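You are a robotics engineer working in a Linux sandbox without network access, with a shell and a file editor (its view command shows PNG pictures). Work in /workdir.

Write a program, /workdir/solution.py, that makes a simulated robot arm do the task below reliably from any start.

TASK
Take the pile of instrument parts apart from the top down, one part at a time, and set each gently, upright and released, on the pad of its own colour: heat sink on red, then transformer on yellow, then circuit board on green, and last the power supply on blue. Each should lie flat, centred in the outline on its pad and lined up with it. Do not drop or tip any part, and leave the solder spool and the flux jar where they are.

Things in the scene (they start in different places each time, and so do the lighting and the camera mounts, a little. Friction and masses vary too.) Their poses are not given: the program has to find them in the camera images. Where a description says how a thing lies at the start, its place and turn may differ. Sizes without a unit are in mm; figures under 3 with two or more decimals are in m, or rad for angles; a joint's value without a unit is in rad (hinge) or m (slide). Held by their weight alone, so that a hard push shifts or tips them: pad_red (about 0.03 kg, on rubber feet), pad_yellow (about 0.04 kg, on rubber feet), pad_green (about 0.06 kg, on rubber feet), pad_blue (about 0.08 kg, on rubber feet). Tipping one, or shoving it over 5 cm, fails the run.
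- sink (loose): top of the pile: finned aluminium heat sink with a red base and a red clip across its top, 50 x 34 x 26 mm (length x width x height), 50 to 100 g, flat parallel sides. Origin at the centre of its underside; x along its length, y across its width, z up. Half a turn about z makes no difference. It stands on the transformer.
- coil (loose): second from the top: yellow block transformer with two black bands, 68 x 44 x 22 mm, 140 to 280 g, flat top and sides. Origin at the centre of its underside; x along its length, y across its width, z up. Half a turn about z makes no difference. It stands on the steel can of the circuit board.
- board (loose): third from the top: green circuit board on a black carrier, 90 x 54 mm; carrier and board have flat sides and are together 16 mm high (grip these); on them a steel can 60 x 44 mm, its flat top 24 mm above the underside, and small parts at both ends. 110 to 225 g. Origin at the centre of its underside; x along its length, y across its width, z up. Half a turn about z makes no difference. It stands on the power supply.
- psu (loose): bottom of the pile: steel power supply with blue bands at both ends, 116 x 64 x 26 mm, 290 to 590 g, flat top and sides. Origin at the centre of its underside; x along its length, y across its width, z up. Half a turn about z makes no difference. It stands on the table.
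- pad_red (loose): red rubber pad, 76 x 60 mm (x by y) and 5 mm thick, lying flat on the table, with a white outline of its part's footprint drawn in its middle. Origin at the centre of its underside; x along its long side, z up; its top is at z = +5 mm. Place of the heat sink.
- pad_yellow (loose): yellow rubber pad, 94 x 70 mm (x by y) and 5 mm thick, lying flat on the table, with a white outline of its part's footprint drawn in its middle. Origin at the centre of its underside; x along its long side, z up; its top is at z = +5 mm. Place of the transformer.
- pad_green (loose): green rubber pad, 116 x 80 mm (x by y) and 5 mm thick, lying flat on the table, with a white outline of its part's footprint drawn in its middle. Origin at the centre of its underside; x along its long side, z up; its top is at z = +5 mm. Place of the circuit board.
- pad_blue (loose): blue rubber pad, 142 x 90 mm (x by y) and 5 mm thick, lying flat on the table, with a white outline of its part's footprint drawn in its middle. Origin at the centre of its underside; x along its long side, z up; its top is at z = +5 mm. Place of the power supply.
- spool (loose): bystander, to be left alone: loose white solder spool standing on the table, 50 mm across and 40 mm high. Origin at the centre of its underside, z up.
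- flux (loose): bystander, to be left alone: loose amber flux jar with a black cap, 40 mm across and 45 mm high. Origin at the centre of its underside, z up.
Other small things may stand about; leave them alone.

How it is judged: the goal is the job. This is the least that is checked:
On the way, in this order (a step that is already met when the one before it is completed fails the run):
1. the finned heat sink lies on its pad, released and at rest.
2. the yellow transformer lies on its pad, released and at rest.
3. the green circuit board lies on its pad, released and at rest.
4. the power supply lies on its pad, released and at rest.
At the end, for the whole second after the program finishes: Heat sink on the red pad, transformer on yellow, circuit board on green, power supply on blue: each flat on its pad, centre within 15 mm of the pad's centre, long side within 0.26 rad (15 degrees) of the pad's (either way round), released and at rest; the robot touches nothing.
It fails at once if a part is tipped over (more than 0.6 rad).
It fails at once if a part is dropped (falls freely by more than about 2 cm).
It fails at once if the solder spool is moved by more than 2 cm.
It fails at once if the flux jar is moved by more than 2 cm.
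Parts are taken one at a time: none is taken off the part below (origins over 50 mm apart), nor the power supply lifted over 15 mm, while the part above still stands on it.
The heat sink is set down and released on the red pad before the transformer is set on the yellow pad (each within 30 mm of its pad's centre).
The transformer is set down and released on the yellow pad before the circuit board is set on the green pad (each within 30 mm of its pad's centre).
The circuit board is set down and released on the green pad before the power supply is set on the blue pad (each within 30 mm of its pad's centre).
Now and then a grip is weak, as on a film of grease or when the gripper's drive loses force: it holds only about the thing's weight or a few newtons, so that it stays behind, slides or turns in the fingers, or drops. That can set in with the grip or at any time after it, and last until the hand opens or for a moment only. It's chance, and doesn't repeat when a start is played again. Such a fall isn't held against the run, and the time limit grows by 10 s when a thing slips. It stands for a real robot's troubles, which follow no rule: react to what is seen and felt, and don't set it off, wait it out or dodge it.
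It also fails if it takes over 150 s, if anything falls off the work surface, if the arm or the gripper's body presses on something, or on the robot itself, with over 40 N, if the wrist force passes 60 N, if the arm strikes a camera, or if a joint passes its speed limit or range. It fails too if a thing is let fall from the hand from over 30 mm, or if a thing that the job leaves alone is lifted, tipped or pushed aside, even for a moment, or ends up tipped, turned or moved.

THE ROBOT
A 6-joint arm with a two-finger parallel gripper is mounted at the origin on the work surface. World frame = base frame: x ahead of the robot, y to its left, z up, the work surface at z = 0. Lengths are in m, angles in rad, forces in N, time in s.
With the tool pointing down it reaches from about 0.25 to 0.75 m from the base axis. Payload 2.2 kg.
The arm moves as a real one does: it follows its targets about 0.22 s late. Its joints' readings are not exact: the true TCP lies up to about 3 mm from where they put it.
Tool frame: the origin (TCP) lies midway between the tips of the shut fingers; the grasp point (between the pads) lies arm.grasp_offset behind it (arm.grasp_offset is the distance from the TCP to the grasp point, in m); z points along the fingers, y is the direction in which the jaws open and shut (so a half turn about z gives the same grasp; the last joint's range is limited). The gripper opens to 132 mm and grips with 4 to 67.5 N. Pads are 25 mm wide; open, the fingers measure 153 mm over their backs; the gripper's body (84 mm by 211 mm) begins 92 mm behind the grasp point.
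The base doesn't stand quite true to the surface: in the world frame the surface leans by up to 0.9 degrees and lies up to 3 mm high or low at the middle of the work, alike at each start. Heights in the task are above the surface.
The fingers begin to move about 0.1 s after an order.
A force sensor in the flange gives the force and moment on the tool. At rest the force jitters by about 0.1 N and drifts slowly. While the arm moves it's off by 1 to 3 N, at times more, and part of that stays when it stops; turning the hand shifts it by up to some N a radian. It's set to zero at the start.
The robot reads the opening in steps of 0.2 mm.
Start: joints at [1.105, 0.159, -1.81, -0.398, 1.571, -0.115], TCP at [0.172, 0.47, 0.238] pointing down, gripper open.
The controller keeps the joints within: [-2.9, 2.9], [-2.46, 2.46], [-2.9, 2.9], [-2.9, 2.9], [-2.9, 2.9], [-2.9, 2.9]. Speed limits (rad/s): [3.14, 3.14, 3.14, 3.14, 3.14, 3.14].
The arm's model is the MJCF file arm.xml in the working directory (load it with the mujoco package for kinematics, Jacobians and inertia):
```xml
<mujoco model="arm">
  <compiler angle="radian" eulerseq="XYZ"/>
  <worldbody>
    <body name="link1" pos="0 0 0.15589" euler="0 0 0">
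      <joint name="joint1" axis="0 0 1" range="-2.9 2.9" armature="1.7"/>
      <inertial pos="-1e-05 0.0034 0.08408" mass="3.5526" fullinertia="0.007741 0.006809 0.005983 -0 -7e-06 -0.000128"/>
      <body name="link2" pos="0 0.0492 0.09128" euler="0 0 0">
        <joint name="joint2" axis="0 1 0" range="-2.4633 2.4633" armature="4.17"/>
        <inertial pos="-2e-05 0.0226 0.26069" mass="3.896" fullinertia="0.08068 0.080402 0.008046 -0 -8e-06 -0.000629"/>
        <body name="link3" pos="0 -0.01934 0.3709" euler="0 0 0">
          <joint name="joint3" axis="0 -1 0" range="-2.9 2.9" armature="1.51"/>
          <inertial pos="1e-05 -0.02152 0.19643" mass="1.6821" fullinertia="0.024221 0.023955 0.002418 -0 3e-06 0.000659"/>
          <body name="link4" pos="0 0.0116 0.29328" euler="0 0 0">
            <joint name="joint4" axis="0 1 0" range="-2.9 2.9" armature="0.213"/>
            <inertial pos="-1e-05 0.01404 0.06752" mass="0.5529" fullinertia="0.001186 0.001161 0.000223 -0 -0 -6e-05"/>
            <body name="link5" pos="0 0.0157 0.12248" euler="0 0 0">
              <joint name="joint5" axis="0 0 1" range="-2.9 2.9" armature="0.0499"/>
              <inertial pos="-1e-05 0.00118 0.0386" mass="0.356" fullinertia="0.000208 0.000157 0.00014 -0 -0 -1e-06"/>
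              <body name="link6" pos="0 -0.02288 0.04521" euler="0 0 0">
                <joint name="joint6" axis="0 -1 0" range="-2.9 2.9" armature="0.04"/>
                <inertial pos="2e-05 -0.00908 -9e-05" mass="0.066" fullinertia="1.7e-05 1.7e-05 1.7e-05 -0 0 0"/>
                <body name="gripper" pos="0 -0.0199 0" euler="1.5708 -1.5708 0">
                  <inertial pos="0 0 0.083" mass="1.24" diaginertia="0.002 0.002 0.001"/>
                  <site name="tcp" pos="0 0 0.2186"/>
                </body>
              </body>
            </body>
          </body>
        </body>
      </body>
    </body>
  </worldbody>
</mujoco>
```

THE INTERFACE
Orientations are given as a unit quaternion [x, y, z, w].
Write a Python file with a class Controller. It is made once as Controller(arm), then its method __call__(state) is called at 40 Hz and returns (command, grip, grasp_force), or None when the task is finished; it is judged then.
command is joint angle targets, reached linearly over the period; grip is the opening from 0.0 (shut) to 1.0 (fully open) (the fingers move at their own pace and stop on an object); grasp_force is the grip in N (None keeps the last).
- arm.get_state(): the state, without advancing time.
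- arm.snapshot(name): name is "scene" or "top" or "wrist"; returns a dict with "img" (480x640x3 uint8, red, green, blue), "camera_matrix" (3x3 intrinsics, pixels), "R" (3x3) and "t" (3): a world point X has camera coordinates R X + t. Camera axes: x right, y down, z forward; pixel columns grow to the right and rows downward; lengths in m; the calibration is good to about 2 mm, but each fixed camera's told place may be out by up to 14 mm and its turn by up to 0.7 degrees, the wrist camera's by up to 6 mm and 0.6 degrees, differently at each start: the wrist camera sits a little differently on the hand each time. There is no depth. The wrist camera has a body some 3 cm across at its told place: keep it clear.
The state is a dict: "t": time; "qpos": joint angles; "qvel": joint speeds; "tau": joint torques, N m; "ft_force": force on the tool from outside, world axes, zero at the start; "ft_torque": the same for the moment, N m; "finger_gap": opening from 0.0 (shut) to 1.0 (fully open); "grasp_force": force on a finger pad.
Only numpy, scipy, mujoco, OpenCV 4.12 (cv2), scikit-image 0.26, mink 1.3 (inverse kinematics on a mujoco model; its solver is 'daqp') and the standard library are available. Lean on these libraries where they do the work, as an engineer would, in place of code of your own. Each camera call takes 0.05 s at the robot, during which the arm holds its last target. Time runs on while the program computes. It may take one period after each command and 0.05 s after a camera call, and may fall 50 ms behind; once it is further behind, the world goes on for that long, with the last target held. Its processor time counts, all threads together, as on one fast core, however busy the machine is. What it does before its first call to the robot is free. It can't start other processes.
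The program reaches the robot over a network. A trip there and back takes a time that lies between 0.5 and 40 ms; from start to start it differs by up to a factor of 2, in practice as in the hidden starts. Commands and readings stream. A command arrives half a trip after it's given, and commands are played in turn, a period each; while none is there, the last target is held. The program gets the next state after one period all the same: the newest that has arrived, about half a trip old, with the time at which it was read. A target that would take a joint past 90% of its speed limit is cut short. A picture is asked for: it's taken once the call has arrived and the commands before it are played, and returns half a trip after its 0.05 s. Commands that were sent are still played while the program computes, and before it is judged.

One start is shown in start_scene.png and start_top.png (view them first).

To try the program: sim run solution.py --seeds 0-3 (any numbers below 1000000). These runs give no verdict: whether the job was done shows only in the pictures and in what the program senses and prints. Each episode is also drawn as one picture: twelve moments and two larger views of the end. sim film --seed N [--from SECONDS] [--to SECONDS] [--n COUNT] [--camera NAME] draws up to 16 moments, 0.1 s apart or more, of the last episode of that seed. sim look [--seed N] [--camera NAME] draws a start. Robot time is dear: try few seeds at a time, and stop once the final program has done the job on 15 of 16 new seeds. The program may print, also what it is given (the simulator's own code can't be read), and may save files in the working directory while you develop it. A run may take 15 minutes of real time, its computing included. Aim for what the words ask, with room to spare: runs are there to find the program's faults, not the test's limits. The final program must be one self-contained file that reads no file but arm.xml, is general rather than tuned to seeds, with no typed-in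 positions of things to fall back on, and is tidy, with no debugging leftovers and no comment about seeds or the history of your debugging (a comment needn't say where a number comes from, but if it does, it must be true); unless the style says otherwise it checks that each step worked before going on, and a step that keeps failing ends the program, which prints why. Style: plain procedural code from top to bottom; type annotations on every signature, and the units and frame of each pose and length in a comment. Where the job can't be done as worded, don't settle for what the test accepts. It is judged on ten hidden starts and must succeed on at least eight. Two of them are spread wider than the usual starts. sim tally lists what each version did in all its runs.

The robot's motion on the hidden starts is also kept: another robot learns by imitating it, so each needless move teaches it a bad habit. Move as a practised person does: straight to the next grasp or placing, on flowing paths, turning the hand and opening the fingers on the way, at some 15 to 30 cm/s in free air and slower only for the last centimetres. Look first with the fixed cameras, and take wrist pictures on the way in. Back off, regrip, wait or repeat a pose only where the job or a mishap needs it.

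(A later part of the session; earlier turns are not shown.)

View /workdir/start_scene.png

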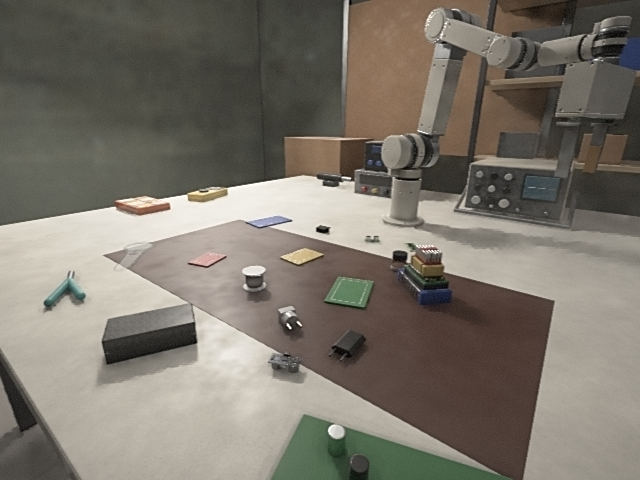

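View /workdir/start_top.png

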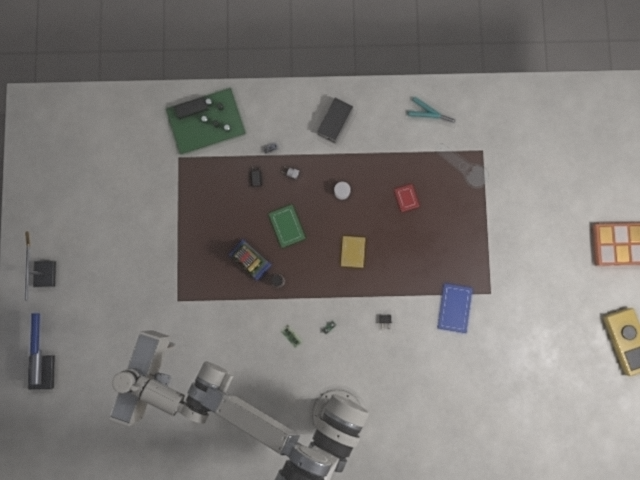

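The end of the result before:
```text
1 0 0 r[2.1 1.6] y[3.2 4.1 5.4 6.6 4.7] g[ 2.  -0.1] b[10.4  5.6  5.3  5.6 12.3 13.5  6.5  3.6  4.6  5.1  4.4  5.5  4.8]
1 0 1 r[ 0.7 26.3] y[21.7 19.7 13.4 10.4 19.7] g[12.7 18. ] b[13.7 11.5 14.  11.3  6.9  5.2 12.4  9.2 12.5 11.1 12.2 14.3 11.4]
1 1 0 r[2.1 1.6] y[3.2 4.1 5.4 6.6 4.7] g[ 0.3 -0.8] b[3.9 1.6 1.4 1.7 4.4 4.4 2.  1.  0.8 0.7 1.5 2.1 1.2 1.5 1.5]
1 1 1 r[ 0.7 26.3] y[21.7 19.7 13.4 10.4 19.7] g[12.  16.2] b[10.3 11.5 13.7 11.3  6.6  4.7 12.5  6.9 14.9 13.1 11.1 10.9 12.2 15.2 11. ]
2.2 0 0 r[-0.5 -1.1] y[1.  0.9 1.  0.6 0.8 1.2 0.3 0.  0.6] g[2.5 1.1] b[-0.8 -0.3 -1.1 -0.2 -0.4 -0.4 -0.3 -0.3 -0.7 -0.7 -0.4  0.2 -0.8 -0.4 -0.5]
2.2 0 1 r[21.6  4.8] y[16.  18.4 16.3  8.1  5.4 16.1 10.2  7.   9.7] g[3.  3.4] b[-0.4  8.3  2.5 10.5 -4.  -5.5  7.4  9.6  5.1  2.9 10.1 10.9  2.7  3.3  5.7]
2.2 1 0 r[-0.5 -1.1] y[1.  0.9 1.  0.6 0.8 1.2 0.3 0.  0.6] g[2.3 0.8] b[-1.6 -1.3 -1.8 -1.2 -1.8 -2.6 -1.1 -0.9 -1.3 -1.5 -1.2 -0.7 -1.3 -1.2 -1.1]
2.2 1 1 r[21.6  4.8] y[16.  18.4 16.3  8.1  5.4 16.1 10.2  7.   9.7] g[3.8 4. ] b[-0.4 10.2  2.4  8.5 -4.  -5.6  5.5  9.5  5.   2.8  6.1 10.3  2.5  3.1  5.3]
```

```bash
cd /workdir; cat > solution.py <<'E'
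"""Take a pile of four instrument parts apart and set each on the pad of its colour.

The top camera finds the pile and the pads. The wrist camera, calibrated on the fingers,
measures each part and pad on the way in by fitting a model of its coloured edges. A move is a
sum of smooth, overlapping strokes, so that a correction blends into the move under way.

Units are m, rad, s and N unless a comment says mm. Frames:
  table   the base frame, tilted and shifted so that the work surface is z = 0
  hand    origin at the TCP, x towards the wrist camera, y along the jaws, z up the fingers
  object  origin at the centre of a part's or pad's underside, x along its length, z up
A pose is a 4x4 matrix. A place is the hand's [x, y, z, yaw, pitch] in the table frame.
"""
from collections import deque
from collections.abc import Generator, Sequence
from dataclasses import dataclass, field
from typing import Any, NamedTuple

import cv2
import mink
import mujoco
import numpy as np
from scipy.spatial.transform import Rotation

Command = tuple[np.ndarray, float, float]  # joint targets (rad), opening (0 to 1), grip (N)
Motion = Generator[Command, None, None]

PERIOD = 0.025            # s
FULL_OPENING = 0.132      # m between the finger pads
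FINGER_ROOM = 0.007       # m left on each side of a part by the open fingers
PAD_TOP = 0.005           # m above the surface
CLUTTER_TOP = 0.045       # m above the surface: the tallest bystander
HEADROOM = 0.028          # m by which a path clears what it passes over
INNER_RADIUS = 0.30       # m from the base axis: paths bend around this circle
WRIST_RANGE = 2.0         # rad the hand may turn away from the radial direction
SPEED = 0.27              # m/s across the table
LIFT_SPEED = 0.16         # m/s up and down
TURN_SPEED = 1.2          # rad/s
CREEP_SPEED = 0.005       # m/s while feeling for the pad
ATTEMPTS = 5              # per part

# The robot's mounting, measured by touching the surface: its z in the base frame at the base
# axis (m), and its slopes along x and y.
SURFACE_Z, SURFACE_SLOPE_X, SURFACE_SLOPE_Y = -0.0039, 0.0051, 0.0042


class Mishap(Exception):
    """A step went wrong in a way that a new attempt may mend."""


class GiveUp(Exception):
    """The job cannot go on."""


# ---------------------------------------------------------------------------------- geometry

def make_pose(shift: Sequence[float], turn: Sequence[float] = (0, 0, 0)) -> np.ndarray:
    """Pose from a shift (m) and a rotation vector (rad); also takes rows of each."""
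    shift = np.asarray(shift, float)
    pose = np.tile(np.eye(4), (*shift.shape[:-1], 1, 1))
    pose[..., :3, :3] = Rotation.from_rotvec(turn).as_matrix()
    pose[..., :3, 3] = shift
    return pose


def pose_of(place: Sequence[float]) -> np.ndarray:
    """Pose from [x, y, z (m), yaw, pitch (rad)], in the same frame."""
    return make_pose(place[:3], Rotation.from_euler("ZY", place[3:]).as_rotvec())


def place_of(pose: np.ndarray) -> np.ndarray:
    """[x, y, z (m), yaw, pitch (rad)] of a pose, in the same frame; its roll is left out."""
    return np.r_[pose[:3, 3], np.arctan2(pose[1, 0], pose[0, 0]), -np.arcsin(pose[2, 0])]


def half_turn_wrap(angle: float) -> float:
    """The angle (rad) nearest to zero among those whole half turns apart."""
    return (angle + np.pi / 2) % np.pi - np.pi / 2


def box_corners(low: Sequence[float], high: Sequence[float]) -> np.ndarray:
    """The 8 corners of the upright box between two points (m, any frame)."""
    return np.array(np.meshgrid(*zip(low, high))).reshape(3, -1).T


BASE_FROM_TABLE = make_pose((0, 0, SURFACE_Z), (SURFACE_SLOPE_Y, -SURFACE_SLOPE_X, 0))
TOOL_FROM_HAND = make_pose((0, 0, 0), (np.pi, 0, 0))
HALF_TURN = make_pose((0, 0, 0), (0, 0, np.pi))


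# ------------------------------------------------------------------------------- edge models
# A model has one row per sample on an edge, in the object's frame: its point (m), the direction
# in which its cue rises, the direction along the edge, how far the colour goes on down the side
# below the point (m), and the cue.

POINT, RISING, ALONG, DEPTH, CUE = slice(0, 3), slice(3, 6), slice(6, 9), 9, 10
RED, YELLOW, GREEN, BLUE, PALE = range(5)


def cue_strength(rgb: np.ndarray, cue: int) -> np.ndarray:
    """How strongly the pixels show a cue, in the pixels' own units."""
    red, green, blue = rgb[..., 0], rgb[..., 1], rgb[..., 2]
    if cue == RED:
        return red - np.maximum(green, blue)
    if cue == YELLOW:
        return np.minimum(red, green) - blue
    if cue == GREEN:
        return green - np.maximum(red, blue)
    if cue == BLUE:
        return blue - np.maximum(red, green)
    return blue


def edge(start: Sequence[float], end: Sequence[float], rising: Sequence[float], cue: int,
         depth: float = 0.0, spacing: float = 3.0) -> np.ndarray:
    """Samples on a straight edge; all lengths in mm, object frame."""
    run = np.subtract(end, start)
    count = max(2, round(np.linalg.norm(run) / spacing))
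    points = start + np.outer((np.arange(count) + 0.5) / count, run)
    shared = np.r_[rising, run / np.linalg.norm(run), depth / 1000, cue]
    return np.c_[points / 1000, np.tile(shared, (count, 1))]


def mirrored(*edges: np.ndarray) -> np.ndarray:
    """The edges of one quarter of an object, repeated in all four quarters."""
    return np.vstack([np.vstack(edges) * np.r_[np.tile([x, y, 1], 3), 1, 1]
                      for x in (1, -1) for y in (1, -1)])


def rectangle(length: float, width: float, z: float, cue: int, inside: bool = True,
              spacing: float = 3.0) -> np.ndarray:
    """A centred level rectangle (mm, object frame) with the cue inside it or around it."""
    x, y, sign = length / 2, width / 2, -1 if inside else 1
    return mirrored(edge((x, 0, z), (x, y - 1, z), (sign, 0, 0), cue, spacing=spacing),
                    edge((0, y, z), (x - 1, y, z), (0, sign, 0), cue, spacing=spacing))


SINK_EDGES = np.vstack([
    rectangle(12, 34, 26, RED, spacing=1.5),
    mirrored(*[edge((8, y + 1.5 * side, 25.5), (23, y + 1.5 * side, 25.5), (0, -side, 0), PALE,
                    spacing=5) for y in (3.1, 9.3, 15.5) for side in (1, -1)],
             *[edge((25, y - 1, 25.5), (25, y + 1, 25.5), (-1, 0, 0), PALE)
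               for y in (3.1, 9.3, 15.5)])])
COIL_EDGES = mirrored(
    edge((33.7, 0, 21), (33.7, 19, 21), (-1, 0, 0), YELLOW, depth=20),
    edge((0, 21.7, 21), (19, 21.7, 21), (0, -1, 0), YELLOW, depth=20),
    edge((26, 21.7, 21), (32, 21.7, 21), (0, -1, 0), YELLOW, depth=20),
    edge((20.4, 0, 22), (20.4, 20, 22), (-1, 0, 0), YELLOW),
    edge((24.4, 0, 22), (24.4, 20, 22), (1, 0, 0), YELLOW))
BOARD_EDGES = np.vstack([rectangle(90, 54, 16, GREEN),
                         rectangle(60, 44, 24, GREEN, inside=False, spacing=4)])
PSU_EDGES = mirrored(
    edge((58, 0, 26), (58, 31, 26), (-1, 0, 0), BLUE),
    edge((48, 0, 26), (48, 31, 26), (1, 0, 0), BLUE),
    edge((49, 32, 26), (57, 32, 26), (0, -1, 0), BLUE, spacing=1.2))

# The tip and the far side of each open finger pad against the paler table, hand frame.
FINGER_EDGES = np.vstack([
    samples for y, tip, far in ((66, 1.6, -12.1), (-66, 2.4, -10.0)) for samples in (
        edge((-9, y, tip), (9, y, tip), (0, -np.sign(y), 0), PALE, spacing=0.7),
        edge((far, y, 4), (far, y, 50), (-1, 0, 0), PALE, spacing=1.5))])


class Part(NamedTuple):
    name: str
    size: tuple[float, float, float]  # length, width, height (m)
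    level: float                      # its underside above the surface while in the pile (m)
    grip_height: float                # the TCP above its underside when gripped (m)
    grip: float                       # N
    edges: np.ndarray
    colour: int
    pad_size: tuple[float, float]     # length, width (m)


PARTS = (
    Part("heat sink", (0.050, 0.034, 0.026), 0.072, 0.006, 10.0, SINK_EDGES, RED, (0.076, 0.060)),
    Part("transformer", (0.068, 0.044, 0.022), 0.050, 0.005, 14.0, COIL_EDGES, YELLOW,
         (0.094, 0.070)),
    Part("circuit board", (0.090, 0.054, 0.024), 0.026, 0.004, 14.0, BOARD_EDGES, GREEN,
         (0.116, 0.080)),
    Part("power supply", (0.116, 0.064, 0.026), 0.0, 0.006, 20.0, PSU_EDGES, BLUE, (0.142, 0.090)),
)
PAD_EDGES = [rectangle(*np.multiply(part.pad_size, 1000), PAD_TOP * 1000, part.colour)
             for part in PARTS]
# The whole pile from afar, in the power supply's frame.
PILE_EDGES = np.vstack([PSU_EDGES, rectangle(68, 44, 72, YELLOW, spacing=5),
                        rectangle(12, 34, 98, RED, spacing=5)])


# ------------------------------------------------------------------------------------ vision

class View(NamedTuple):
    image: np.ndarray   # RGB as floats from 0 to 255, NaN where something is in the way
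    lens: np.ndarray    # 3x3 camera matrix (pixels)
    camera: np.ndarray  # the table's pose in the camera frame


class Sighting(NamedTuple):
    pose: np.ndarray    # table frame
    support: float      # share of the unhidden model edges that were found
    doubt: np.ndarray   # standard deviation in x, y, z (m) and about them (rad), object frame


def project(lens: np.ndarray, pose: np.ndarray, points: np.ndarray) -> np.ndarray:
    """Pixels of points (m, object frame) on an object with this pose in the camera frame."""
    rays = (points @ pose[:3, :3].T + pose[:3, 3]) @ lens.T
    return rays[..., :2] / rays[..., 2:]


def back_project(view: View, pixel: Sequence[float], z: float) -> np.ndarray:
    """The point (m, table frame) at height z that is seen at a pixel."""
    eye = np.linalg.inv(view.camera)
    ray = eye[:3, :3] @ np.linalg.solve(view.lens, [*pixel, 1])
    return eye[:3, 3] + ray * (z - eye[2, 3]) / ray[2]


def hide(view: View, pose: np.ndarray, *solids: np.ndarray) -> View:
    """The view with convex solids blanked out: corners (m) in a frame with this table pose."""
    image = view.image.copy()
    for corners in solids:
        pixels = project(view.lens, view.camera @ pose, corners).round().astype(np.int32)
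        cv2.fillConvexPoly(image, cv2.convexHull(pixels), (np.nan,) * 3)
    return view._replace(image=image)


def solid_of(part: Part, margin: float) -> np.ndarray:
    """Corners (m, object frame) of the box around a part, widened by a margin (m)."""
    x, y = part.size[0] / 2 + margin, part.size[1] / 2 + margin
    return box_corners((-x, -y, 0), (x, y, part.size[2]))


def outline_points(edges: np.ndarray, pose: np.ndarray) -> np.ndarray:
    """Where the colour ends (m, object frame), for this pose in the camera frame.

    On a coloured side that faces the camera, that is at the foot of the side.
    """
    points = edges[:, POINT].copy()
    to_eye = np.linalg.inv(pose)[:3, 3] - points
    points[:, 2] -= edges[:, DEPTH] * (np.sum(to_eye * edges[:, RISING], axis=1) < 0)
    return points


def pose_grid(spread: np.ndarray, step: np.ndarray) -> np.ndarray:
    """Poses on a grid of +-spread in x, y, z (m) and about them (rad)."""
    counts = np.ceil(spread / step - 0.5)
    axes = [np.arange(-count, count + 1) * size for count, size in zip(counts, step)]
    nodes = np.array(np.meshgrid(*axes)).reshape(6, -1).T
    return make_pose(nodes[:, :3], nodes[:, 3:])


def contrast_scores(view: View, edges: np.ndarray, poses: np.ndarray, reach: float) -> np.ndarray:
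    """For each pose (table frame), the mean cue contrast between +-reach (m) across the edges."""
    points = outline_points(edges, view.camera @ poses[len(poses) // 2])
    cameras = (view.lens @ view.camera[:3] @ poses).astype(np.float32)
    total = np.zeros(len(poses))
    for cue in np.unique(edges[:, CUE]):
        rows = edges[:, CUE] == cue
        strength = cue_strength(view.image, cue)
        across = reach * edges[rows, RISING]
        probes = np.vstack([points[rows] + across, points[rows] - across])
        probes = np.c_[probes, np.ones(len(probes))].astype(np.float32).T
        for first in range(0, len(poses), 4096):
            u, v, w = (cameras[first:first + 4096, axis] @ probes for axis in range(3))
            values = cv2.remap(strength, u / w, v / w, cv2.INTER_NEAREST, borderValue=np.nan)
            high, low = np.hsplit(values, 2)
            contrast = np.clip((high - low) / (70 if cue == PALE else 35), -1, 1)
            total[first:first + 4096] += np.where(np.isnan(contrast), 0.25, contrast).sum(axis=1)
    return total / len(edges)


def search(view: View, edges: np.ndarray, guess: np.ndarray, spread: np.ndarray) -> np.ndarray:
    """The best pose (table frame) on a coarse, then a fine grid of +-spread around a guess."""
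    radius = np.linalg.norm(edges[:, :2], axis=1).max()
    step = 0.004 * np.array([1, 1, 2, 3 / radius, 3 / radius, 1 / radius])
    poses = guess @ pose_grid(spread, step)
    best = poses[np.argsort(-contrast_scores(view, edges, poses, 0.003))[:16]]
    poses = (best[:, None] @ pose_grid(np.minimum(spread, step / 3), step / 3)).reshape(-1, 4, 4)
    pixel = (view.camera @ guess)[2, 3] / view.lens[0, 0]
    return poses[np.argmax(contrast_scores(view, edges, poses, max(0.0012, pixel)))]


def measure_edges(light: np.ndarray, cues: np.ndarray, pixels: np.ndarray, normals: np.ndarray,
                  reach: float) -> tuple[np.ndarray, np.ndarray]:
    """Offset (pixels) and weight of the steepest rise of each cue within reach along its normal.

    The weight runs from 0 to 1 and is NaN for a hidden sample.
    """
    steps = np.arange(-reach - 1.5, reach + 1.6, 0.5)
    probes = (pixels[:, None] + steps[:, None] * normals[:, None]).astype(np.float32)
    rgb = cv2.remap(light, probes, None, cv2.INTER_LINEAR, borderValue=(np.nan,) * 3)
    profiles = np.choose(cues.astype(int)[:, None], [cue_strength(rgb, cue) for cue in range(5)])
    slopes = np.nan_to_num(profiles[:, 4:] - profiles[:, :-4])
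    peak = 1 + np.argmax(slopes[:, 1:-1], axis=1)
    before, top, after = (slopes[np.arange(len(peak)), peak + shift] for shift in (-1, 0, 1))
    between = np.clip((after - before) / np.maximum(2 * top - before - after, 1e-6), -1, 1)
    sharpness = top / (rgb.max(axis=(1, 2)) + 0.02)
    weights = np.clip(sharpness / 0.12 - 0.3, 0, 1) * (top >= np.maximum(before, after))
    return steps[peak + 2] + between / 4, weights


def refine(view: View, edges: np.ndarray, pose: np.ndarray, guess: np.ndarray,
           doubt: np.ndarray) -> Sighting:
    """Robust fit from a pose, held to a guess (both table frame) by the guess's doubt."""
    light = np.square(view.image / 255)  # edges are blurred evenly in linear light
    nudges = make_pose(1e-5 * np.eye(6)[:, :3], 1e-5 * np.eye(6)[:, 3:])
    for reach in (4, 2.5, 2):
        seen = view.camera @ pose
        points = outline_points(edges, seen)
        pixels = project(view.lens, seen, points)
        along, rising = (project(view.lens, seen, points + 1e-4 * edges[:, way]) - pixels
                         for way in (ALONG, RISING))
        normals = along[:, ::-1] * [1, -1] / np.linalg.norm(along, axis=1, keepdims=True)
        normals *= np.sign(np.sum(normals * rising, axis=1, keepdims=True))
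        offsets, strengths = measure_edges(light, edges[:, CUE], pixels, normals, reach)
        jacobian = np.array([np.sum((project(view.lens, seen @ nudge, points) - pixels) * normals,
                                    axis=1) for nudge in nudges]).T / 1e-5
        away = np.linalg.inv(guess) @ pose
        away = np.r_[away[:3, 3], Rotation.from_matrix(away[:3, :3]).as_rotvec()]
        misses = offsets
        for scale in (reach, reach / 2, 1.0):
            weights = 0.4 * np.nan_to_num(strengths) / (1 + (misses / scale) ** 2) ** 2
            information = jacobian.T @ (jacobian * weights[:, None]) + np.diag(doubt ** -2.0)
            step = np.linalg.solve(information, jacobian.T @ (weights * offsets) - away / doubt ** 2)
            misses = offsets - jacobian @ step
        pose = pose @ make_pose(step[:3], step[3:])
    found = np.sum((strengths > 0.3) & (np.abs(misses) < 1.3))
    unhidden = max(np.isfinite(strengths).sum(), 0.25 * len(edges))
    return Sighting(pose, found / unhidden, np.sqrt(np.diag(np.linalg.inv(information))))


def locate(view: View, edges: np.ndarray, guess: np.ndarray, spread: Sequence[float]) -> Sighting:
    """Find a model near a guess (table frame), within +-spread in x, y, z (m) and about them."""
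    spread = np.asarray(spread, float)
    start = search(view, edges, guess, spread)
    return refine(view, edges, start, guess, np.maximum(spread, 1e-4))


def find_pad(view: View, index: int) -> Sighting | None:
    """The best match for a pad among the blobs of its colour and size in the top view."""
    part = PARTS[index]
    coloured = cue_strength(view.image, part.colour) > 0.2 * view.image.max(axis=2) + 16
    coloured = cv2.morphologyEx(coloured.astype(np.uint8), cv2.MORPH_CLOSE, np.ones((3, 3)))
    _, _, stats, centres = cv2.connectedComponentsWithStats(coloured)
    pixel = np.linalg.inv(view.camera)[2, 3] / view.lens[0, 0]
    sightings = []
    for area, centre in zip(stats[1:, cv2.CC_STAT_AREA], centres[1:]):
        spot = back_project(view, centre, 0.0)
        if 0.4 < area * pixel ** 2 / np.prod(part.pad_size) < 1.7 and np.hypot(*spot[:2]) < 0.85:
            sightings.append(locate(view, PAD_EDGES[index], make_pose(spot),
                                    (0.02, 0.02, 0, 0, 0, np.pi / 2)))
    return max((s for s in sightings if s.support > 0.55), key=lambda s: s.support, default=None)


def find_pile(view: View, pads: Sequence[np.ndarray]) -> Sighting | None:
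    """The pile in the top view: where blue and yellow meet away from the pads (table frame)."""
    bare = view
    for part, pad in zip(PARTS, pads):
        x, y = np.add(part.pad_size, 0.012) / 2
        bare = hide(bare, pad, box_corners((-x, -y, 0), (x, y, PAD_TOP)))
    blue, yellow = (cv2.GaussianBlur(np.clip(np.nan_to_num(cue_strength(bare.image, cue)) - 15, 0, 30),
                                     (0, 0), sigma) for cue, sigma in ((BLUE, 14), (YELLOW, 7)))
    both = blue * yellow
    sightings = []
    for _ in range(4):
        pixel = cv2.minMaxLoc(both)[3]
        cv2.circle(both, pixel, 25, 0, -1)
        spot = back_project(view, pixel, PARTS[0].level)
        if np.hypot(*spot[:2]) < 0.85:
            sightings.append(locate(view, PILE_EDGES, make_pose((*spot[:2], 0)),
                                    (0.03, 0.03, 0, 0, 0, np.pi / 2)))
    return max((s for s in sightings if s.support > 0.35), key=lambda s: s.support, default=None)


# ------------------------------------------------------------------------------------ motion

class Stroke(NamedTuple):
    rate: np.ndarray  # change of the place per second at full speed
    start: float      # when it begins to speed up (s on the robot's clock)
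    stop: float       # when it begins to slow down
    ramp: float       # how long each of these takes (s)


@dataclass
class Robot:
    arm: Any
    state: dict
    joints: mink.Configuration         # at the latest target
    sensed: mink.Configuration         # at the latest reading
    tcp_task: mink.FrameTask
    origin: np.ndarray                 # the place from which the strokes count
    strokes: list[Stroke] = field(default_factory=list)
    clock: float = 0.0                 # s of commands sent
    opening: float = FULL_OPENING      # m
    grip: float = 10.0                 # N
    held: Part | None = None
    lifts: deque = field(default_factory=lambda: deque(maxlen=16))  # latest upward forces (N)
    told_mount: np.ndarray | None = None  # the hand's pose in the wrist camera's frame, as told
    true_mount: np.ndarray | None = None  # the same, as seen


def make_robot(arm: Any) -> Robot:
    model = mujoco.MjModel.from_xml_path("arm.xml")
    state = arm.get_state()
    robot = Robot(arm, state, mink.Configuration(model, state["qpos"]), mink.Configuration(model),
                  mink.FrameTask("tcp", "site", 1.0, 0.3), np.zeros(5))
    robot.origin = place_of(hand_pose(robot))
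    return robot


def hand_pose(robot: Robot) -> np.ndarray:
    """The hand's pose (table frame) by the latest joint readings."""
    robot.sensed.update(robot.state["qpos"])
    tool = robot.sensed.get_transform_frame_to_world("tcp", "site").as_matrix()
    return np.linalg.inv(BASE_FROM_TABLE) @ tool @ TOOL_FROM_HAND


def finger_gap(robot: Robot) -> float:
    """The measured opening (m)."""
    return robot.state["finger_gap"] * FULL_OPENING


def push_felt(robot: Robot) -> float:
    """By how much (N) the upward force on the hand exceeds its recent level."""
    return robot.lifts[-1] - float(np.median(robot.lifts))


def eased(time: np.ndarray | float, ramp: float) -> np.ndarray:
    """Way gone (s at full speed) a time after starting to speed up over a cosine ramp (s)."""
    within = np.clip(time, 0, ramp)
    return within / 2 - ramp / (2 * np.pi) * np.sin(np.pi * within / ramp) + np.maximum(time - ramp, 0)


def planned(robot: Robot, time: np.ndarray | float) -> np.ndarray:
    """The place that is commanded at a time (s), or at each of several times."""
    time = np.asarray(time)[..., None]
    return robot.origin + 0 * time + sum(
        s.rate * (eased(time - s.start, s.ramp) - eased(time - s.stop, s.ramp))
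        for s in robot.strokes)


def end_time(robot: Robot) -> float:
    """When (s) the planned strokes are over."""
    return max([robot.clock] + [stroke.stop + stroke.ramp for stroke in robot.strokes])


def end_place(robot: Robot) -> np.ndarray:
    """The place at which the planned strokes end."""
    return planned(robot, end_time(robot))


def add_stroke(robot: Robot, change: Sequence[float], start: float, span: float,
               ramp: float) -> None:
    """Plan a change of place that begins at start and lasts span + ramp (s)."""
    robot.strokes.append(Stroke(np.divide(change, span), start, start + span, ramp))


def brake(robot: Robot, ramp: float = 0.25) -> None:
    """Replace the plan by a smooth stop within ramp (s)."""
    here = planned(robot, robot.clock)
    rate = (here - planned(robot, robot.clock - 1e-3)) / 1e-3
    robot.origin = here - rate * ramp / 2
    robot.strokes = [Stroke(rate, robot.clock - ramp, robot.clock, ramp)]


def stay(robot: Robot) -> None:
    """Drop the plan and command the height at which the hand is."""
    robot.origin = planned(robot, robot.clock)
    robot.origin[2] = hand_pose(robot)[2, 3]
    robot.strokes = []


def time_to_cover(distance: float, speed: float, ramp: float) -> float:
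    """How long (s) a stroke takes over its first distance (m), at a top speed (m/s)."""
    times = np.linspace(0, ramp + abs(distance) / speed, 50)
    return float(np.interp(distance, speed * eased(times, ramp), times))


def set_off(robot: Robot, goal: np.ndarray, height: float) -> float:
    """Plan the way to above a goal place, with the TCP at a height (m); return when it ends."""
    here, start = end_place(robot), robot.clock
    change = np.r_[goal[:2], height, goal[3:]] - here
    distance = np.linalg.norm(change[:2])
    if change[2] > 0:
        span = max(change[2] / LIFT_SPEED, 0.2)
        add_stroke(robot, [0, 0, change[2], 0, 0], start, span, 0.35)
        clear = max(change[2] - HEADROOM + 0.005, 0.004)
        start += max(time_to_cover(clear, max(change[2] / span, 0.02), 0.35) - 0.15, 0)
        change[2] = 0
    span = max(np.linalg.norm(change[:3]) / SPEED, np.abs(change[3:]).max() / TURN_SPEED, 0.15)
    ramp = min(0.6, span + 0.15)
    add_stroke(robot, change, start, span, ramp)
    share = np.clip(-here[:2] @ change[:2] / max(distance ** 2, 1e-9), 0, 1)
    nearest = here[:2] + share * change[:2]
    short = min(INNER_RADIUS, np.hypot(*here[:2]), np.hypot(*goal[:2])) - np.hypot(*nearest)
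    if short > 0.005:
        bend = np.r_[short * nearest / np.hypot(*nearest), 0, 0, 0]
        add_stroke(robot, bend, start, (span + ramp) / 4, (span + ramp) / 4)
        add_stroke(robot, -bend, start + (span + ramp) / 2, (span + ramp) / 4, (span + ramp) / 4)
    return start + span + ramp


def steer(robot: Robot, goal: np.ndarray, with_height: bool) -> None:
    """Blend in a correction that makes the plan end at a goal place, or above it."""
    change = (goal - end_place(robot)) * [1, 1, with_height, 1, 1]
    span = max(np.linalg.norm(change[:3]) / 0.15, np.abs(change[3:]).max() / TURN_SPEED, 0.15)
    add_stroke(robot, change, robot.clock, span, 0.25)


def descend(robot: Robot, height: float, free: float) -> None:
    """Plan the way down to a TCP height (m), of which the first free m may be cut as a corner."""
    times = np.arange(robot.clock, end_time(robot) + PERIOD, PERIOD)
    left = np.abs(planned(robot, times) - end_place(robot)) @ [1, 1, 0, 0.03, 0.03]
    aligned = times[left > 0.003].max(initial=robot.clock)
    drop = end_place(robot)[2] - height
    span = max(drop / LIFT_SPEED, 0.25)
    start = aligned - time_to_cover(free, max(drop / span, 0.02), 0.45)
    add_stroke(robot, [0, 0, -drop, 0, 0], max(start, robot.clock), span, 0.45)


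def tick(robot: Robot) -> Motion:
    """Send one period of the plan, then check on a part that is being held."""
    robot.clock += PERIOD
    while robot.strokes and robot.strokes[0].stop + robot.strokes[0].ramp < robot.clock - PERIOD:
        done = robot.strokes.pop(0)
        robot.origin = robot.origin + done.rate * (done.stop - done.start)
    tool = BASE_FROM_TABLE @ pose_of(planned(robot, robot.clock)) @ TOOL_FROM_HAND
    robot.tcp_task.set_target(mink.SE3.from_matrix(tool))
    for _ in range(2):
        step = mink.solve_ik(robot.joints, [robot.tcp_task], 1.0, "daqp", damping=1e-6)
        robot.joints.integrate_inplace(step, 1.0)
    yield robot.joints.q, robot.opening / FULL_OPENING, robot.grip
    robot.lifts.append(robot.state["ft_force"][2])
    if robot.held and finger_gap(robot) < robot.held.size[1] - 0.005:
        raise Mishap("it slipped out of the fingers")


def run_until(robot: Robot, time: float) -> Motion:
    """Follow the plan up to a time (s) on the robot's clock."""
    while robot.clock < time:
        yield from tick(robot)


def wrist_yaws(place: np.ndarray) -> list[float]:
    """The yaws (rad, table frame) that do as well as a place's own and suit the wrist's range."""
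    radial = np.arctan2(place[1], place[0])
    nearest = half_turn_wrap(place[3] - radial)
    return [radial + turn for turn in (nearest, nearest - np.pi, nearest + np.pi)
            if abs(turn) < WRIST_RANGE]


# ----------------------------------------------------------------------------------- looking

@dataclass
class Scene:
    """What is known of the parts and pads, in the order of PARTS; poses in the table frame."""
    parts: list[np.ndarray]
    pads: list[np.ndarray]
    top_pads: list[np.ndarray]  # the pads as the top camera put them
    seen_close: set[int] = field(default_factory=set)  # parts that the wrist camera has placed
    # Landmarks as x + iy (m): where the top camera put each, and where the wrist camera did.
    landmarks: dict[int, tuple[complex, complex]] = field(default_factory=dict)


def take_view(robot: Robot, name: str) -> View:
    """A picture, with the camera where it is told to be."""
    shot = robot.arm.snapshot(name)
    camera = np.eye(4)
    camera[:3, :3], camera[:3, 3] = shot["R"], shot["t"]
    return View(shot["img"].astype(np.float32), shot["camera_matrix"], camera @ BASE_FROM_TABLE)


def calibrate_wrist(robot: Robot) -> None:
    """Find how the wrist camera sits on the resting hand from where it sees the open fingers."""
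    view = take_view(robot, "wrist")
    robot.told_mount = view.camera @ hand_pose(robot)
    eye = make_pose(np.linalg.inv(robot.told_mount)[:3, 3])
    edges = FINGER_EDGES.copy()
    edges[:, POINT] -= eye[:3, 3]
    view = view._replace(camera=robot.told_mount)
    poses = eye @ pose_grid(np.array([0.009, 0.009, 0.006, 0, 0, 0]), np.full(6, 0.0012))
    start = poses[np.argmax(contrast_scores(view, edges, poses, 0.001))]
    fingers = refine(view, edges, start, eye, np.array([0.004] * 3 + [0.005] * 3))
    robot.true_mount = robot.told_mount
    if fingers.support > 0.6:
        robot.true_mount = robot.told_mount @ fingers.pose @ np.linalg.inv(eye)
    else:
        print("fingers not recognised: using the wrist camera's told place")


def wrist_view(robot: Robot) -> tuple[View, np.ndarray]:
    """A wrist picture with the gripper blanked out, and the hand's pose (table frame) in it."""
    view = take_view(robot, "wrist")
    hand = np.linalg.inv(view.camera) @ robot.told_mount
    view = view._replace(camera=robot.true_mount @ np.linalg.inv(hand))
    inner, outer = finger_gap(robot) / 2 - 0.001, max(finger_gap(robot), robot.opening) / 2 + 0.012
    fingers = [box_corners((-0.014, side * inner, 0), (0.014, side * outer, 0.11))
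               for side in (1, -1)]
    body = box_corners((-0.06, -0.15, 0.09), (0.022, 0.15, 0.11))
    return hide(view, hand, body, *fingers), hand


def survey(robot: Robot) -> Scene | None:
    """The pile and the pads as the top camera sees them, if it sees them all."""
    view = take_view(robot, "top")
    pads = [find_pad(view, index) for index in range(len(PARTS))]
    if None in pads:
        return None
    pads = [pad.pose for pad in pads]
    pile = find_pile(view, pads)
    if pile is None:
        return None
    return Scene([pile.pose @ make_pose((0, 0, part.level)) for part in PARTS], pads, list(pads))


def add_landmark(scene: Scene, key: int, from_top: np.ndarray, from_wrist: np.ndarray) -> None:
    """Learn the top camera's error from two poses of a thing, and mend the unseen pads by it."""
    scene.landmarks[key] = complex(*from_top[:2, 3]), complex(*from_wrist[:2, 3])
    top, wrist = np.array(list(scene.landmarks.values())).T
    arms, errors = top - top.mean(), wrist - top
    twist = np.vdot(arms, errors) / (np.vdot(arms, arms) + 0.2 ** 2)
    for index, pad in enumerate(scene.top_pads):
        if index not in scene.landmarks:
            error = errors.mean() + twist * (complex(*pad[:2, 3]) - top.mean())
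            scene.pads[index] = make_pose((error.real, error.imag, 0)) @ pad


def look_at_part(robot: Robot, scene: Scene, index: int) -> bool:
    """Measure a part from the wrist, and with it the part that it stands on."""
    view, _ = wrist_view(robot)
    if not scene.landmarks:
        pile = locate(view, PILE_EDGES, scene.parts[-1], (0.045, 0.045, 0, 0, 0, 0.3))
        if pile.support < 0.3:
            return False
        add_landmark(scene, len(PARTS), scene.parts[-1], pile.pose)
        scene.parts = [pile.pose @ make_pose((0, 0, part.level)) for part in PARTS]
    seen = locate(view, PARTS[index].edges, scene.parts[index], (0.014, 0.014, 0.003, 0, 0, 0.45))
    if seen.support < 0.45 or seen.doubt[:2].max() > 0.001:
        return False
    scene.parts[index] = seen.pose
    scene.seen_close.add(index)
    if index + 1 < len(PARTS) and index + 1 not in scene.seen_close:
        below = locate(hide(view, seen.pose, solid_of(PARTS[index], 0)), PARTS[index + 1].edges,
                       scene.parts[index + 1], (0.014, 0.014, 0, 0, 0, 0.45))
        if below.support > 0.5 and below.doubt[:2].max() < 0.001:
            scene.parts[index + 1] = below.pose
            scene.seen_close.add(index + 1)
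    return True


def look_at_pad(view: View, scene: Scene, index: int, part_pose: np.ndarray) -> bool:
    """Measure a pad in a wrist view, past its part at a pose (table frame)."""
    view = hide(view, part_pose, solid_of(PARTS[index], 0.002))
    seen = locate(view, PAD_EDGES[index], scene.pads[index], (0.016, 0.016, 0.002, 0, 0, 0.08))
    if seen.support < 0.6 or seen.doubt[:2].max() > 0.001:
        return False
    scene.pads[index] = seen.pose
    add_landmark(scene, index, scene.top_pads[index], seen.pose)
    return True


def look_in_hand(view: View, hand: np.ndarray, part: Part, in_hand: np.ndarray) -> np.ndarray:
    """A held part's pose in the hand frame: the one given, unless it is seen to have moved."""
    seen = locate(view, part.edges, hand @ in_hand, (0.008, 0, 0.016, 0, 0.3, 0))
    if seen.support < 0.45:
        return in_hand
    now = np.linalg.inv(hand) @ seen.pose
    moved = np.abs(place_of(now) - place_of(in_hand))
    return now if moved[:3].max() > 0.003 or moved[4] > 0.06 else in_hand


# -------------------------------------------------------------------------------------- task

def obstacle_top(index: int) -> float:
    """Height (m above the surface) of the tallest other thing while a part has its turn."""
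    return max(CLUTTER_TOP, PARTS[index].level)


def grasp_place(scene: Scene, index: int, near_yaw: float) -> np.ndarray:
    """The place at which to grip a part, with the yaw that is nearest to the one given."""
    place = place_of(scene.parts[index] @ make_pose((0, 0, PARTS[index].grip_height)))
    place[3:] = near_yaw + half_turn_wrap(place[3] - near_yaw), 0
    return place


def release_place(scene: Scene, index: int, in_hand: np.ndarray, near_yaw: float) -> np.ndarray:
    """The place that puts a part, posed thus in the hand frame, flat in the middle of its pad."""
    pad = place_of(scene.pads[index])
    yaw = near_yaw + half_turn_wrap(pad[3] - near_yaw)
    place = place_of(pose_of((*pad[:2], pad[2] + PAD_TOP, yaw, 0)) @ np.linalg.inv(in_hand))
    place[3] = yaw
    return place


def pick(robot: Robot, scene: Scene, index: int) -> Generator[Command, None, np.ndarray]:
    """Go to a part and grip it across its width; return its pose in the hand frame."""
    part = PARTS[index]
    start_yaw, pad_yaws = end_place(robot)[3], wrist_yaws(place_of(scene.pads[index]))
    yaw = min(wrist_yaws(place_of(scene.parts[index])),
              key=lambda y: abs(y - start_yaw) + min(abs(y - other) for other in pad_yaws))
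    top = scene.parts[index][2, 3] + part.size[2]
    height = max(top, obstacle_top(index)) + HEADROOM
    free = height - top - 0.004
    arrival = set_off(robot, grasp_place(scene, index, yaw), height)
    yield from run_until(robot, min(robot.clock + 0.4, arrival - 0.6))
    robot.opening = part.size[1] + 2 * FINGER_ROOM

    if index not in scene.seen_close:
        yield from run_until(robot, arrival - 0.55)
        look_at_part(robot, scene, index)
        steer(robot, grasp_place(scene, index, yaw), with_height=False)
    descending = index in scene.seen_close
    if descending:
        descend(robot, grasp_place(scene, index, yaw)[2], free)
    yield from run_until(robot, arrival - 0.2)
    if not look_at_part(robot, scene, index):
        raise Mishap("it is not where it was expected")
    goal = grasp_place(scene, index, yaw)
    if descending and np.linalg.norm((goal - end_place(robot))[:2]) > FINGER_ROOM:
        raise Mishap("it has moved")
    steer(robot, goal, with_height=descending)
    if not descending:
        descend(robot, goal[2], free)

    deadline = end_time(robot) + 1.0
    while np.linalg.norm(hand_pose(robot)[:3, 3] - goal[:3]) > 0.0025:
        yield from tick(robot)
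        if push_felt(robot) > 9 or robot.clock > deadline:
            stay(robot)
            raise Mishap("the fingers were stopped on the way down")

    robot.opening, robot.grip = 0.0, part.grip
    deadline = robot.clock + 0.8
    while robot.state["grasp_force"] < 0.7 * part.grip or abs(finger_gap(robot) - part.size[1]) > 0.002:
        yield from tick(robot)
        if robot.clock > deadline:
            raise Mishap("the grip did not take")
    robot.held = part
    x, _, z = (np.linalg.inv(pose_of(goal)) @ scene.parts[index])[:3, 3]
    return make_pose((x, 0, z))


def put_down(robot: Robot, scene: Scene, index: int, in_hand: np.ndarray) -> Motion:
    """Carry the held part (posed thus in the hand frame) to its pad, set it down and let go."""
    part, here = PARTS[index], end_place(robot)
    yaw = min(wrist_yaws(place_of(scene.pads[index])), key=lambda y: abs(y - here[3]))
    height = max(here[2], obstacle_top(index) + part.grip_height) + HEADROOM
    arrival = set_off(robot, release_place(scene, index, in_hand, yaw), height)
    yield from run_until(robot, arrival - 0.5)
    view, hand = wrist_view(robot)
    in_hand = look_in_hand(view, hand, part, in_hand)
    pad_seen = look_at_pad(view, scene, index, hand @ in_hand)
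    goal = release_place(scene, index, in_hand, yaw)
    steer(robot, goal, with_height=False)
    descend(robot, goal[2] + 0.002, HEADROOM)
    if not pad_seen:
        yield from run_until(robot, arrival)
        view, hand = wrist_view(robot)
        look_at_pad(view, scene, index, hand @ in_hand)
        steer(robot, release_place(scene, index, in_hand, yaw) + [0, 0, 0.002, 0, 0], with_height=True)

    add_stroke(robot, [0, 0, -0.007, 0, 0], end_time(robot) - 0.15, 0.007 / CREEP_SPEED, 0.1)
    deadline = end_time(robot) + 0.25
    while robot.clock < deadline:
        yield from tick(robot)
        if push_felt(robot) > (2.5 if hand_pose(robot)[2, 3] < goal[2] + 0.004 else 7):
            break
    stay(robot)
    hand = hand_pose(robot)
    scene.parts[index] = hand @ in_hand
    robot.held, robot.opening = None, part.size[1] + 2 * FINGER_ROOM
    deadline = robot.clock + 0.8
    while finger_gap(robot) < part.size[1] + 0.002:
        yield from tick(robot)
        if robot.clock > deadline:
            raise GiveUp("the fingers do not open")


def on_its_pad(scene: Scene, index: int) -> bool:
    """Whether a part is known to lie flat in the outline on its pad."""
    relative = np.linalg.inv(scene.pads[index]) @ scene.parts[index]
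    x, y, z, yaw, _ = place_of(relative)
    return (np.hypot(x, y) < 0.005 and abs(z - PAD_TOP) < 0.006 and abs(half_turn_wrap(yaw)) < 0.08
            and relative[2, 2] > np.cos(0.15))


def check_placing(robot: Robot, scene: Scene, index: int) -> None:
    """Look between the opening fingers to see that a part lies where it should."""
    view, _ = wrist_view(robot)
    seen = locate(view, PARTS[index].edges, scene.parts[index], (0.012, 0.003, 0.002, 0, 0, 0.05))
    if seen.support < 0.3:
        raise Mishap("it is not seen on its pad")
    scene.parts[index] = seen.pose
    if not on_its_pad(scene, index):
        raise Mishap("it lies askew on its pad")


def find_again(robot: Robot, scene: Scene, index: int) -> Motion:
    """After a mishap: stop, let go, and look for the part around where it was last."""
    part = PARTS[index]
    last = hand_pose(robot)[:3, 3] if robot.held else scene.parts[index][:3, 3]
    robot.held, robot.opening = None, part.size[1] + 2 * FINGER_ROOM
    brake(robot)
    yield from run_until(robot, robot.clock + 0.3)
    for height, reach in ((0.13, 0.06), (0.2, 0.14)):
        above = np.r_[last[:2], 0, end_place(robot)[3], 0]
        yield from run_until(robot, set_off(robot, above, height))
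        view, _ = wrist_view(robot)
        sightings = [locate(view, part.edges, make_pose((*last[:2], level)),
                            (reach, reach, 0.003, 0.01, 0.01, np.pi / 2))
                     for level in {0.002, max(part.level, 0.002)}]
        seen = max(sightings, key=lambda s: s.support)
        if seen.support > 0.45:
            scene.parts[index] = seen.pose
            scene.seen_close.add(index)
            return
    raise GiveUp(f"the {part.name} is not to be found")


def move_part(robot: Robot, scene: Scene, index: int) -> Motion:
    """Bring one part to its pad, trying anew after a mishap."""
    for _ in range(ATTEMPTS):
        try:
            in_hand = yield from pick(robot, scene, index)
            yield from put_down(robot, scene, index, in_hand)
            check_placing(robot, scene, index)
            return
        except Mishap as mishap:
            print(f"{robot.state['t']:.1f} s, {PARTS[index].name}: {mishap}")
        yield from find_again(robot, scene, index)
        if on_its_pad(scene, index):
            return
    raise GiveUp(f"the {PARTS[index].name} is not on its pad after {ATTEMPTS} attempts")


def unstack(robot: Robot) -> Motion:
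    """The whole job."""
    try:
        calibrate_wrist(robot)
        scene = survey(robot)
        if scene is None:
            raise GiveUp("the top camera does not show the pile and all four pads")
        for index, part in enumerate(PARTS):
            yield from move_part(robot, scene, index)
            print(f"{robot.state['t']:.1f} s, {part.name}: on its pad")
    except GiveUp as reason:
        print(f"stopped: {reason}")
        brake(robot)
    here = end_place(robot)
    set_off(robot, here, max(here[2], CLUTTER_TOP + HEADROOM))
    yield from run_until(robot, end_time(robot) + 0.2)


class Controller:
    def __init__(self, arm: Any) -> None:
        cv2.setNumThreads(1)
        self.robot = make_robot(arm)
        self.job = unstack(self.robot)

    def __call__(self, state: dict) -> Command | None:
        self.robot.state = state
        return next(self.job, None)
E
cat > dev/t_top.py <<'E'
import sys,pickle,glob,time; sys.path.insert(0,'.')
from solution import *
import solution as S
cv2.setNumThreads(1)
np.set_printoptions(precision=2,suppress=True,linewidth=200)
d=pickle.load(open('dev/data/start_1bcba6.pkl','rb'))
class Arm:
    def __init__(s,d): s.d=d
    def get_state(s): return s.d['state']
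    def snapshot(s,n): return s.d[n]
orig=S.refine; last=[]
def rf(*a): r=orig(*a); last.append(r); return r
S.refine=rf
R=[]
for f in [None]+sorted(glob.glob('dev/looks/wrist_*.png')):
    dd=dict(d)
    if f: dd['wrist']=dict(d['wrist'],img=cv2.imread(f)[...,::-1])
    r=make_robot(Arm(dd)); t=time.time(); calibrate_wrist(r); D=TOOL_FROM_HAND@np.linalg.inv(r.told_mount)@r.true_mount@TOOL_FROM_HAND
    R.append(np.r_[D[:3,3]*1000,np.degrees(Rotation.from_matrix(D[:3,:3]).as_rotvec()),last[-1].support,time.time()-t])
R=np.array(R); print(R[0],'truth -3.07,-5.22,-1.99 .12,-.14,.43'); print(R.mean(0),R.std(0),np.abs(R).max(0),np.sort(R[:,6])[:8])
ims=[]
tops=[pickle.load(open(f,'rb'))['top'] for f in sorted(glob.glob('dev/data/start_*.pkl'))]+[dict(d['top'],img=cv2.imread(f)[...,::-1]) for f in sorted(glob.glob('dev/looks/top_*.png'))]
for c in tops:
    r=make_robot(Arm(dict(d,top=c))); last.clear(); t=time.time(); sc=survey(r); t=time.time()-t
    print(sc is not None,round(t,2),np.array([l.support for l in last]))
    im=cv2.resize(c['img'][...,::-1],None,fx=2,fy=2); v=take_view(r,'top')
    if sc:
        for E,p in list(zip(PAD_EDGES,sc.pads))+[(PILE_EDGES,sc.parts[3])]:
            for u in project(v.lens,v.camera@p,E[:,:3]): im[int(u[1]*2+1),int(u[0]*2+1)]=(255,255,0)
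        u=project(v.lens,v.camera@sc.parts[3],np.array([0,0,.05]))*2; u=u.astype(int); ims.append(cv2.resize(im[u[1]-60:u[1]+60,u[0]-60:u[0]+60],None,fx=2,fy=2))
while len(ims)%7: ims.append(ims[0]*0)
cv2.imwrite('/tmp/m.png',np.vstack([np.hstack(ims[i:i+7]) for i in range(0,len(ims),7)]))
E
OMP_NUM_THREADS=1 python dev/t_top.py
```

View /tmp/m.png

```text
[-2.77 -5.23 -1.78  0.04 -0.05  0.11  0.96  0.02] truth -3.07,-5.22,-1.99 .12,-.14,.43
[-0.91 -1.82 -1.43 -0.18  0.01  0.34  0.95  0.03] [2.94 2.42 2.69 0.14 0.07 0.2  0.09 0.02] [6.46 6.87 5.65 0.44 0.15 0.74 1.   0.15] [0.73 0.73 0.75 0.75 0.75 0.77 0.77 0.82]
False 0.45 [0.77 1.   0.78]
False 0.31 [0.85 1.   0.76]
False 0.22 [0.76 1.   0.7 ]
False 0.22 [0.85 1.   0.76]
False 0.21 [0.59 1.   0.74]
False 0.21 [0.8 1.  0.8]
False 0.2 [0.69 1.   0.72]
False 0.2 [0.89 1.   0.72]
False 0.19 [0.88 1.   0.83]
False 0.16 [0.81 1.   0.88]
False 0.15 [0.81 1.   0.78]
False 0.14 [0.88 1.   0.7 ]
False 0.14 [0.76 1.   0.75]
False 0.12 [0.86 0.85]
False 0.14 [0.85 1.   0.7 ]
False 0.12 [0.95 0.82]
False 0.14 [0.85 1.   0.88]
False 0.15 [0.81 1.   0.8 ]
False 0.14 [0.88 1.   0.8 ]
False 0.14 [0.92 1.   0.84]
False 0.16 [0.91 1.   0.79]
False 0.12 [0.89 1.   0.78]
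False 0.13 [0.82 1.   0.81]
False 0.13 [0.93 1.   0.75]
False 0.13 [0.9  1.   0.86]
False 0.13 [0.68 1.   0.45 0.67]
False 0.13 [0.67 1.   0.84]
False 0.16 [0.72 1.   0.97]
Traceback (most recent call last):
  File "/workdir/dev/t_top.py", line 32, in <module>
    cv2.imwrite('/tmp/m.png',np.vstack([np.hstack(ims[i:i+7]) for i in range(0,len(ims),7)]))
                             ~~~~~~~~~^^^^^^^^^^^^^^^^^^^^^^^^^^^^^^^^^^^^^^^^^^^^^^^^^^^^^^
ValueError: need at least one array to concatenate
```

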